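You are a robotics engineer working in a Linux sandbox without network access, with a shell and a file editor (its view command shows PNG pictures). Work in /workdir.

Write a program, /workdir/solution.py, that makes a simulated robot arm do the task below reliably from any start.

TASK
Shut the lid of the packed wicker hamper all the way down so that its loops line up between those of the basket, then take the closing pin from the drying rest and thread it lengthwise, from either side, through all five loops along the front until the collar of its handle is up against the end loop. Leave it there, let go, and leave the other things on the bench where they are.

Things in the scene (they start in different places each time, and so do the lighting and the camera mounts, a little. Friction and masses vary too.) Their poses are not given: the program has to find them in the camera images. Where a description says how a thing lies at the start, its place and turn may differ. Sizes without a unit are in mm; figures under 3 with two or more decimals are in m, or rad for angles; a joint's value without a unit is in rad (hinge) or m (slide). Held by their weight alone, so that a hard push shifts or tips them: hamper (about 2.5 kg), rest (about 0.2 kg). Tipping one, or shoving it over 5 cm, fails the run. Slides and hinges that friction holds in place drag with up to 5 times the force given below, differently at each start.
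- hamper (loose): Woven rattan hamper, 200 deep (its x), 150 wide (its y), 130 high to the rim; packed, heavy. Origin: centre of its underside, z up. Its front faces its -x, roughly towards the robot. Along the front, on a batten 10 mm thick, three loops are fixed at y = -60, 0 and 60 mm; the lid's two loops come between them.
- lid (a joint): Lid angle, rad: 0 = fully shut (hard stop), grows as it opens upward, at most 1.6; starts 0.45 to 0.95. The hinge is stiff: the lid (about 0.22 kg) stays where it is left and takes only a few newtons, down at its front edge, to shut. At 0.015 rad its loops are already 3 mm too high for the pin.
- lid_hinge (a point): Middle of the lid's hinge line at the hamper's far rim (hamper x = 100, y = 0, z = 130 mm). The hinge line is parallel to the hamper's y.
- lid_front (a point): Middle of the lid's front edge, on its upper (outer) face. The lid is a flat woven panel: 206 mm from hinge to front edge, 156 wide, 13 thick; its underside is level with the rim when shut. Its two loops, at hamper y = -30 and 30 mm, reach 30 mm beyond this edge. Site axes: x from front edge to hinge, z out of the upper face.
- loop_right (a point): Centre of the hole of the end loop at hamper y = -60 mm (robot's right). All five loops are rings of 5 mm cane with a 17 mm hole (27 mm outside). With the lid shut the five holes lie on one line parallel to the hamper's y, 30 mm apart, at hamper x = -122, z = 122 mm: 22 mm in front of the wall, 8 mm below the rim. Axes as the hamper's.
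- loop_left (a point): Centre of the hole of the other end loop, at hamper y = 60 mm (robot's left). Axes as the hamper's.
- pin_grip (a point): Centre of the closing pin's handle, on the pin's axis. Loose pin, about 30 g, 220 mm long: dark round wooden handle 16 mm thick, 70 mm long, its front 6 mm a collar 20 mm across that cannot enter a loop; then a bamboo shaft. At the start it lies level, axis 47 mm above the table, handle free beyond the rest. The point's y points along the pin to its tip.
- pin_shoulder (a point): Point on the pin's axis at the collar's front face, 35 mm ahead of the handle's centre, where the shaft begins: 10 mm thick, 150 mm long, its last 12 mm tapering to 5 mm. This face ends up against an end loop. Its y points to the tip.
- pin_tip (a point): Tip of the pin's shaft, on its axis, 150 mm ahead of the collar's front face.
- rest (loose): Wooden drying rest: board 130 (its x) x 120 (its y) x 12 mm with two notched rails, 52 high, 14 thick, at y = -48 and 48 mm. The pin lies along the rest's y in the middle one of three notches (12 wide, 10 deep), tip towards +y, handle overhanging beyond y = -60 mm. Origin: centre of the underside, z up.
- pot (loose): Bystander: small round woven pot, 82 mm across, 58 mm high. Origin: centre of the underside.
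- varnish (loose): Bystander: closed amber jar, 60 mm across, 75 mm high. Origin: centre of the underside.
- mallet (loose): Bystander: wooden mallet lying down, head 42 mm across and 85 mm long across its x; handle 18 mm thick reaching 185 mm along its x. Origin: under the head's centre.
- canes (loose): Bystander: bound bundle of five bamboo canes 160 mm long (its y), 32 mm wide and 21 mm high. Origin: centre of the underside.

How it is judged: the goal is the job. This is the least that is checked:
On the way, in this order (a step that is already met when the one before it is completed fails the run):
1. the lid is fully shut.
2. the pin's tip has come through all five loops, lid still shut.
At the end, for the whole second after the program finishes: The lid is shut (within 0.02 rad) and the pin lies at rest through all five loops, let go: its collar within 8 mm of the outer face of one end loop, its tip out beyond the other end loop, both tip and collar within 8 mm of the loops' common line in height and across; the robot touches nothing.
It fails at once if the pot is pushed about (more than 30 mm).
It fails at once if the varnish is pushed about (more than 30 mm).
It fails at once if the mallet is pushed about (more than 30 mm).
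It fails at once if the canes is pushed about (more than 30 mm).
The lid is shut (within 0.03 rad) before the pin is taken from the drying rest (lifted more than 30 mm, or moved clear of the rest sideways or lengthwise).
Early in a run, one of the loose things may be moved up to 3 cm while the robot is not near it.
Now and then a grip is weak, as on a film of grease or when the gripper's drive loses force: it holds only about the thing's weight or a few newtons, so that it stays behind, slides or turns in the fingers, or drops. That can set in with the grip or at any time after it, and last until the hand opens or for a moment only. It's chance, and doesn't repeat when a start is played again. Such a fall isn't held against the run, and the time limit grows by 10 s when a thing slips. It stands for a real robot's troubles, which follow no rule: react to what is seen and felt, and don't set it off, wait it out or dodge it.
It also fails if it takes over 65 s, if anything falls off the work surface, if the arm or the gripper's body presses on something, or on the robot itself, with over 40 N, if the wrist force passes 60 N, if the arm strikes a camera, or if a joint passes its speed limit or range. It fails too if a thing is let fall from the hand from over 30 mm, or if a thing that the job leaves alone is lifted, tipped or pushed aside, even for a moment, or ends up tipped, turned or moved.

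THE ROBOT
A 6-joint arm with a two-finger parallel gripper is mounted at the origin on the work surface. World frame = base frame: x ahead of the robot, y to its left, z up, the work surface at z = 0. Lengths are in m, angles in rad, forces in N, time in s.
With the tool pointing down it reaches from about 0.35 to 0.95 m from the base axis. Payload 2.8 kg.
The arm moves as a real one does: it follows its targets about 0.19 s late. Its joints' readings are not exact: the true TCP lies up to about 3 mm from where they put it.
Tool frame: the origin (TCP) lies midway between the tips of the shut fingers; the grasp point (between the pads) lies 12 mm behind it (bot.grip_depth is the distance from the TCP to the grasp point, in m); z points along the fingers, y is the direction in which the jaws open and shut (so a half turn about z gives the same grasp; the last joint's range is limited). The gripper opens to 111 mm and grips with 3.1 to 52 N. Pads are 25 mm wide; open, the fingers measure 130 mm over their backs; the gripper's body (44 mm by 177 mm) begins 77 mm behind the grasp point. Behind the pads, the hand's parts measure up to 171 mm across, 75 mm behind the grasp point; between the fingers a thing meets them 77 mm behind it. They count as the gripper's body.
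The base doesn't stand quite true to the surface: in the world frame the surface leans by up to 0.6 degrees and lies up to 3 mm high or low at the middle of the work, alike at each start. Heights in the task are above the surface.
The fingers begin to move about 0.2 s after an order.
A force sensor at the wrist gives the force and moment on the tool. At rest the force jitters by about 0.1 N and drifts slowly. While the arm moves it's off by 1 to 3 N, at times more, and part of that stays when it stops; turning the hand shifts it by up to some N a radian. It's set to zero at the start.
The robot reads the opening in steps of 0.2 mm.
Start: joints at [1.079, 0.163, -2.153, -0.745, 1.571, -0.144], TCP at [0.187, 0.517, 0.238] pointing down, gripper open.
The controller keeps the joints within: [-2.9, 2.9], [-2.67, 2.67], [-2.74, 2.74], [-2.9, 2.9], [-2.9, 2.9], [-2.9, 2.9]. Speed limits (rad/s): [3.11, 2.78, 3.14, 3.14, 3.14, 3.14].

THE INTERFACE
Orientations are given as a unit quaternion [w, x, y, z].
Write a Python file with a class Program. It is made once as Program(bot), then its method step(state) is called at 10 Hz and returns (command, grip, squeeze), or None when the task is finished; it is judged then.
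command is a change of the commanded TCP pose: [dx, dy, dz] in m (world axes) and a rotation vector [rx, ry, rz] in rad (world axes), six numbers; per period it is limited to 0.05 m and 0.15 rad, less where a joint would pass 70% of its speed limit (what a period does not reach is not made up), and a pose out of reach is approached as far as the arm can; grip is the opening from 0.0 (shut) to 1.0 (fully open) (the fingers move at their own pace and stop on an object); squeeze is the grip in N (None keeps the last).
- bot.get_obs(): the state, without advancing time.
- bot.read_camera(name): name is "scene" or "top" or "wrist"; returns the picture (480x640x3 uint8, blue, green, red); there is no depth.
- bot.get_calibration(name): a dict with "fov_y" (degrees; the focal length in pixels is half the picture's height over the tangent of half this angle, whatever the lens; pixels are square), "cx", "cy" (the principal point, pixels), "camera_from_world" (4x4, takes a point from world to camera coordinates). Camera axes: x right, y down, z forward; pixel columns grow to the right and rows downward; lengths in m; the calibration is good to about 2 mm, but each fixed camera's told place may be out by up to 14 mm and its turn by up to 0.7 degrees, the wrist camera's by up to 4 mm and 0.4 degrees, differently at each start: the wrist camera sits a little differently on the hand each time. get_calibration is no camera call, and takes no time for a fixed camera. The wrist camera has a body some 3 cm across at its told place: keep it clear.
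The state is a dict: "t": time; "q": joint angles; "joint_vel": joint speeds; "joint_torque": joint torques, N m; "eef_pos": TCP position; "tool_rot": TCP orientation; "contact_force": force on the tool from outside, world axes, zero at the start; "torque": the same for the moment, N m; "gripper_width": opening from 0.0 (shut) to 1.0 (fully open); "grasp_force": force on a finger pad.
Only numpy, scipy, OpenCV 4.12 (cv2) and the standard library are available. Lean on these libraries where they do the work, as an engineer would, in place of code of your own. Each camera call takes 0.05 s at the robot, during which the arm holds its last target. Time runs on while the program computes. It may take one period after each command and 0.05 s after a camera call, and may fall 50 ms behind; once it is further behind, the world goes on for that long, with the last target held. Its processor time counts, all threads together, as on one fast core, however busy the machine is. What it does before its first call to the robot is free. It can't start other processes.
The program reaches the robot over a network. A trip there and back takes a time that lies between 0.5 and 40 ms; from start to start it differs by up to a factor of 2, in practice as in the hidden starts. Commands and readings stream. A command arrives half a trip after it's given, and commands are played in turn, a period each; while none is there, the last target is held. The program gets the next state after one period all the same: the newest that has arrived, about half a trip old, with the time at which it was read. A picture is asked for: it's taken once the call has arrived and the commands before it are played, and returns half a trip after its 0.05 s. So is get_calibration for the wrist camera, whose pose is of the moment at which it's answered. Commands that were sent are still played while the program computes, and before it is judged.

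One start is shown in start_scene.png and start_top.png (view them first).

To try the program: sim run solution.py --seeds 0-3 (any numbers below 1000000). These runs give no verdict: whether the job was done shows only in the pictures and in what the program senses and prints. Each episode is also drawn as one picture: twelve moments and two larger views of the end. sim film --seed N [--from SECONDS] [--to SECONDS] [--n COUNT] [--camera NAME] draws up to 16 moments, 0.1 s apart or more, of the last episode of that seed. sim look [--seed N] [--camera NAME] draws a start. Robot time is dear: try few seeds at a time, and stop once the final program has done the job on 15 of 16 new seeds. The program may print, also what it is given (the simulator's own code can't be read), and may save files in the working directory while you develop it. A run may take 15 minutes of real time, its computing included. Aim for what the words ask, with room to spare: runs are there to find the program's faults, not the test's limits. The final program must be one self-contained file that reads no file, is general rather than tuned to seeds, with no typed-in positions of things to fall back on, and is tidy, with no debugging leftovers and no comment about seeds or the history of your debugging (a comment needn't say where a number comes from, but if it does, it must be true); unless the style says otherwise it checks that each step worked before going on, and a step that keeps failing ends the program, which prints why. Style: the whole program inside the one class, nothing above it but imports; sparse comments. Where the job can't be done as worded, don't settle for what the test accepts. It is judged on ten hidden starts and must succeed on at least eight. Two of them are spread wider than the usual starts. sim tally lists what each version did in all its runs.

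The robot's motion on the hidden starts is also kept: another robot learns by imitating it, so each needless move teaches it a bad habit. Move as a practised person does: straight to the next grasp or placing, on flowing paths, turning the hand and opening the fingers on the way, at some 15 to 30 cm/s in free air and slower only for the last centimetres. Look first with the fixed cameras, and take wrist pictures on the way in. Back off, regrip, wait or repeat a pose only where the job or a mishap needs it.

View /workdir/start_scene.png

View /workdir/start_top.png

```bash
cd /workdir; ls -la; sim --help; sim run --help; sim look --help; sim film --help; nproc; python3 -V
```

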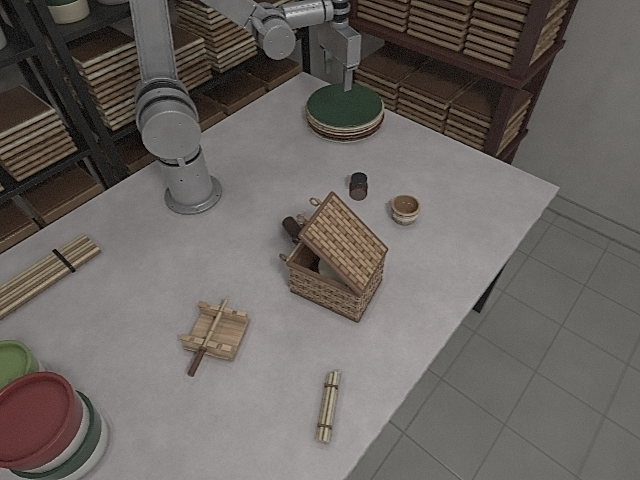

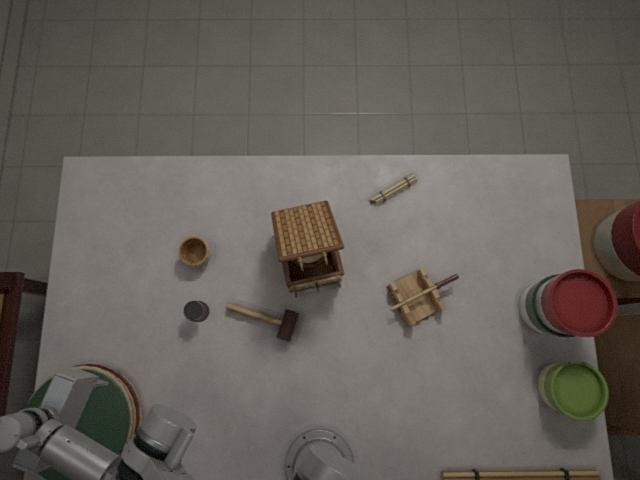

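```text
total 832
drwxr-xr-x  3 agent agent   4096 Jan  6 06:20 .
drwxr-xr-x 23 root  root    4096 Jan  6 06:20 ..
drwxr-xr-x  2 agent agent   4096 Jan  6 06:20 pics
-rw-r--r--  1 agent agent 469590 Jan  1  1970 start_scene.png
-rw-r--r--  1 agent agent 365208 Jan  1  1970 start_top.png
usage: sim [-h] {run,look,film,tally} ...

positional arguments:
  {run,look,film,tally}

options:
  -h, --help            show this help message and exit
usage: sim run [-h] [--seeds SEEDS] [--film] program

positional arguments:
  program

options:
  -h, --help     show this help message and exit
  --seeds SEEDS
  --film
usage: sim look [-h] [--seed SEED] [--camera CAMERA]

options:
  -h, --help       show this help message and exit
  --seed SEED
  --camera CAMERA
usage: sim film [-h] [--seed SEED] [--from START] [--to STOP] [--n N]
                [--camera CAMERA]

options:
  -h, --help       show this help message and exit
  --seed SEED
  --from START
  --to STOP
  --n N
  --camera CAMERA
4
Python 3.13.15
```

```bash
cd /workdir; for s in 0 1 2; do sim look --seed $s; done; sim look --seed 0 --camera wrist; ls -la pics; sim tally; python3 -c "import matplotlib" ; pip list 2>/dev/null
```

```text
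picture: /workdir/pics/look_1.png
picture: /workdir/pics/look_2.png
picture: /workdir/pics/look_3.png
picture: /workdir/pics/look_4.png
total 1760
drwxr-xr-x 2 agent agent   4096 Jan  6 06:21 .
drwxr-xr-x 3 agent agent   4096 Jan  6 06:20 ..
-rw-r--r-- 1 agent agent 468625 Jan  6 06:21 look_1.png
-rw-r--r-- 1 agent agent 487565 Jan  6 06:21 look_2.png
-rw-r--r-- 1 agent agent 482224 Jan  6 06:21 look_3.png
-rw-r--r-- 1 agent agent 347422 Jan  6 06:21 look_4.png
no runs yet
Traceback (most recent call last):
  File "<string>", line 1, in <module>
    import matplotlib
ModuleNotFoundError: No module named 'matplotlib'
```

```bash
cd /workdir; for s in 3 4 5 ; do sim look --seed $s; done;  for s in 0 1 2 3 4 5; do sim look --seed $s --camera top; done; python3 -c "
import cv2,numpy as np
r=lambda i:cv2.imread(f'pics/look_{i}.png')
print(r(1).shape)
cv2.imwrite('a.png',np.vstack([np.hstack([r(1),r(2),r(3)]),np.hstack([r(5),r(6),r(7)])]))
cv2.imwrite('b.png',np.vstack([np.hstack([r(8),r(9),r(10)]),np.hstack([r(11),r(12),r(13)])]))
"
```

View /workdir/a.png

View /workdir/b.png

View /workdir/pics/look_4.png

```text
picture: /workdir/pics/look_5.png
picture: /workdir/pics/look_6.png
picture: /workdir/pics/look_7.png
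picture: /workdir/pics/look_8.png
picture: /workdir/pics/look_9.png
picture: /workdir/pics/look_10.png
picture: /workdir/pics/look_11.png
picture: /workdir/pics/look_12.png
picture: /workdir/pics/look_13.png
(480, 640, 3)
```

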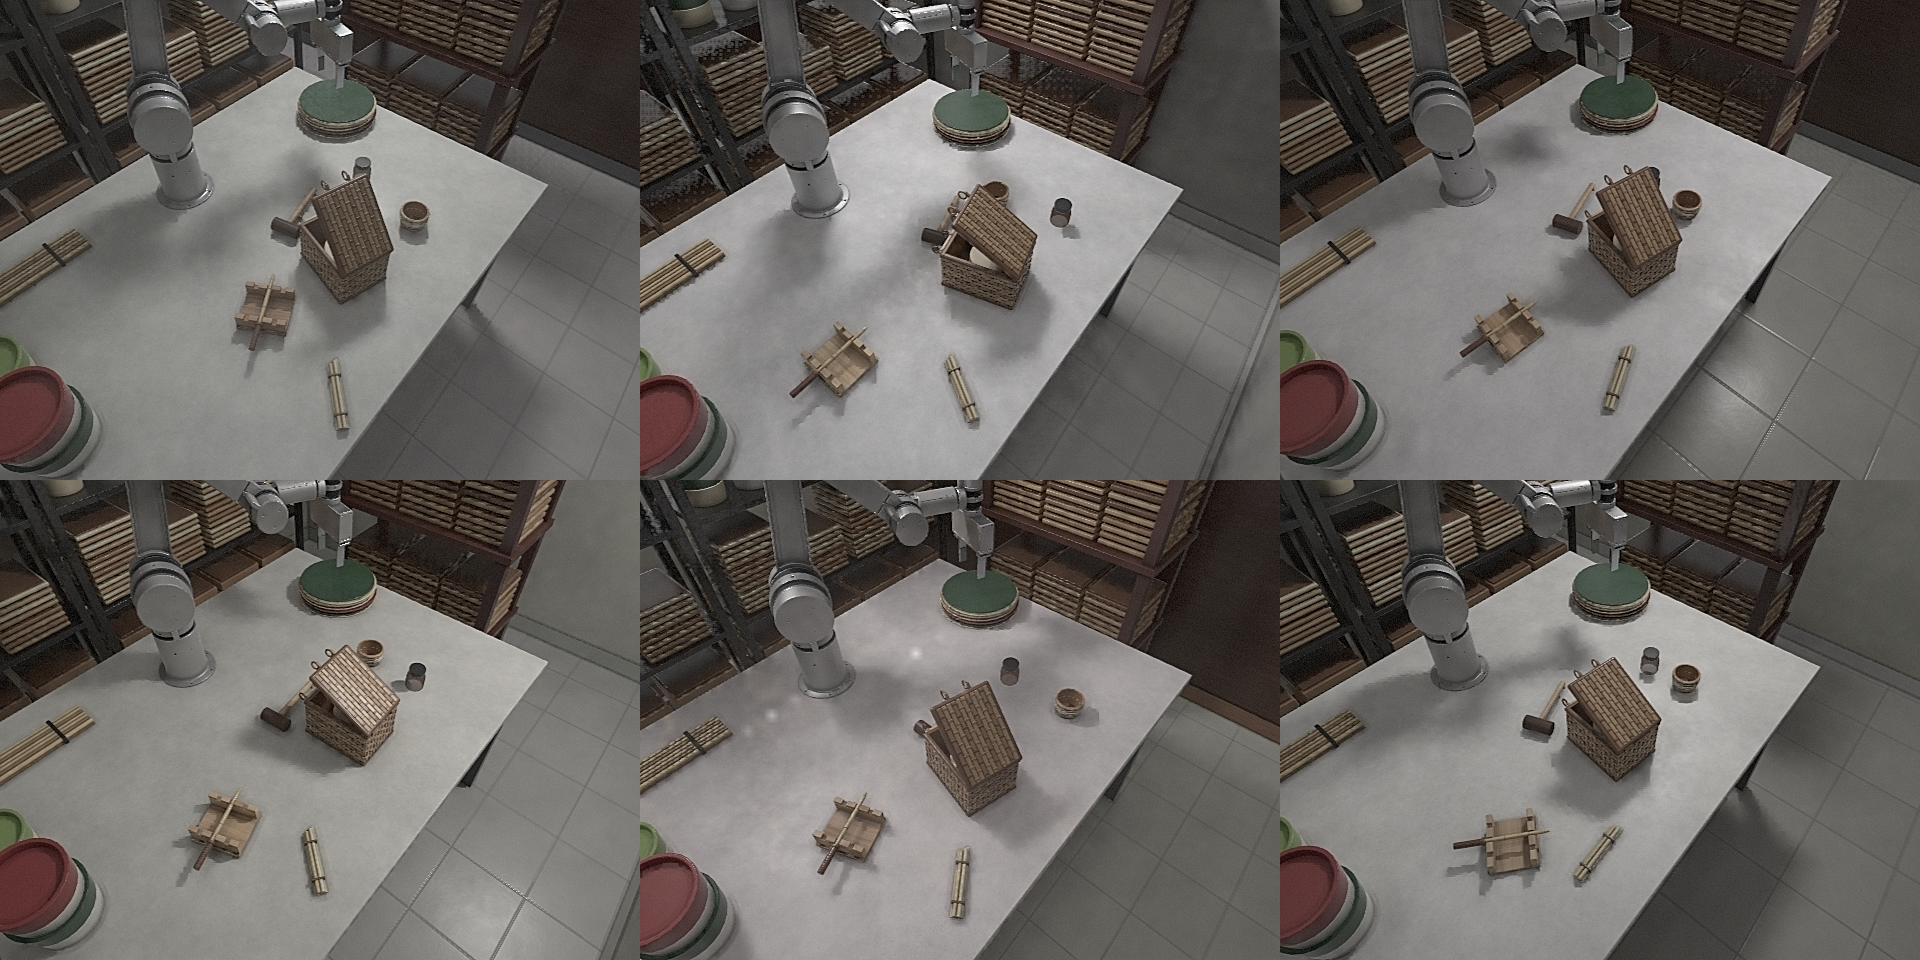

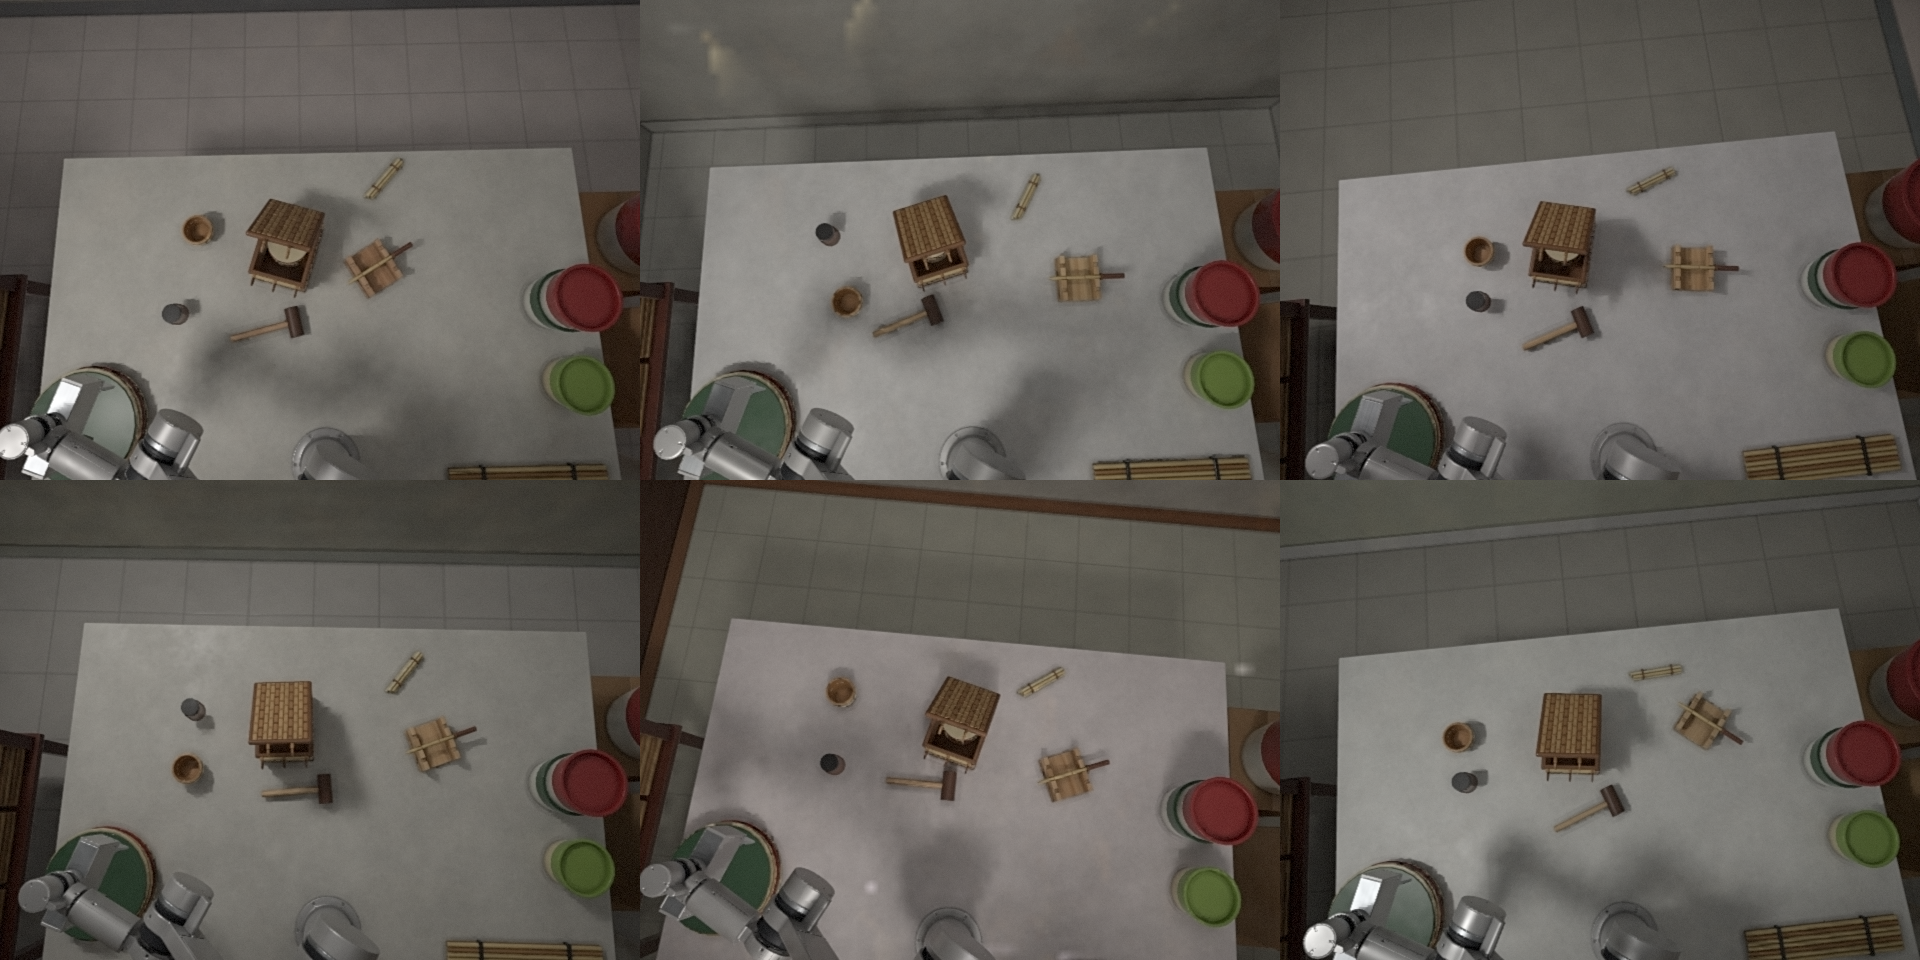

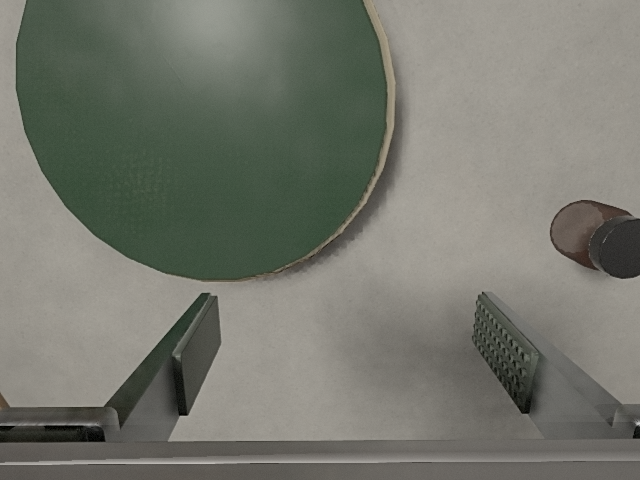

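```bash
cd /workdir; mkdir -p data; cat > grab.py <<'E'
import numpy as np, pickle, os, time
class Program:
    def __init__(s,bot):
        s.bot=bot
    def step(s,st):
        d={'st':st}
        for n in ('top','scene','wrist'):
            d[n]=(s.bot.read_camera(n),s.bot.get_calibration(n))
        k=len([f for f in os.listdir('data') if f.startswith('start')])
        pickle.dump(d,open(f'data/start_{time.time():.3f}.pk','wb'))
        np.set_printoptions(precision=4,suppress=True)
        if k==0:
            print(st, s.bot.grip_depth)
            for n in ('top','scene','wrist'): print(n,d[n][1], np.linalg.inv(d[n][1]['camera_from_world']))
        return None
E
time sim run grab.py --seeds 0-0; ls data; sim tally
```

```text
seed 0: ran (1.46 s)
  peaks (forces smoothed over 0.04 s; joint_speed as a share of its limit): {'wrist_N': 0.02, 'joint_speed': 0.0}
  printed:
    {'t': 0.0, 'q': array([ 1.0786,  0.1631, -2.1538, -0.7445,  1.5708, -0.1445]), 'joint_vel': array([ 0.0017, -0.0009, -0.0038, -0.0009, -0.0028,  0.0002]), 'joint_torque': array([ -0.0708, -22.7583,  22.4227,  -4.3698,   0.0018,   0.0016]), 'eef_pos': array([0.1873, 0.5167, 0.2379]), 'tool_rot': array([ 0.0004,  0.8188,  0.5741, -0.0007]), 'contact_force': array([0., 0., 0.]), 'torque': array([-0.0001, -0.0012,  0.0007]), 'grasp_force': 0.0, 'gripper_width': 0.9998377793799567} 0.0115
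    top {'fov_y': 56.969763157241125, 'cx': 317.2056126250187, 'cy': 241.37913821859607, 'camera_from_world': array([[-0.0315, -0.9995, -0.0005,  0.0292],
           [-0.9795,  0.031 , -0.199 ,  0.6141],
           [ 0.1989, -0.0058, -0.98  ,  1.2145],
           [ 0.    ,  0.    ,  0.    ,  1.    ]])} [[-0.0315 -0.9795  0.1989  0.3609]
     [-0.9995  0.031  -0.0058  0.0172]
     [-0.0005 -0.199  -0.98    1.3124]
     [ 0.      0.      0.      1.    ]]
    scene {'fov_y': 57.6078401517923, 'cx': 322.8259917319511, 'cy': 238.43596199253142, 'camera_from_world': array([[ 0.7661,  0.6427, -0.0023, -0.4529],
           [ 0.4936, -0.5906, -0.6384, -0.1417],
           [-0.4117,  0.4879, -0.7697,  1.4534],
           [ 0.    ,  0.    ,  0.    ,  1.    ]])} [[ 0.7661  0.4936 -0.4117  1.0152]
     [ 0.6427 -0.5906  0.4879 -0.5018]
     [-0.0023 -0.6384 -0.7697  1.0272]
     [ 0.      0.      0.      1.    ]]
    wrist {'fov_y': 61.21725761507441, 'cx': 324.3245026013651, 'cy': 242.3728614202877, 'camera_from_world': array([[ 0.9402, -0.3407,  0.0002,  0.0075],
           [-0.3269, -0.9021,  0.2817,  0.49  ],
           [-0.0958, -0.2649, -0.9595,  0.5612],
           [ 0.    ,  0.    ,  0.    ,  1.    ]])} [[ 0.9402 -0.3269 -0.0958  0.2068]
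     [-0.3407 -0.9021 -0.2649  0.5932]
     [ 0.0002  0.2817 -0.9595  0.4004]
     [ 0.      0.      0.      1.    ]]
1 run
start_1799216497.636.pk
version 1, grab.py: 1 runs, on seeds 0; peak wrist force 0 N, highest fall 0 mm, largest shift of a thing to be left alone 0 mm
The program as it stands hasn't run.

real	0m1.897s
user	0m0.023s
sys	0m0.008s
```

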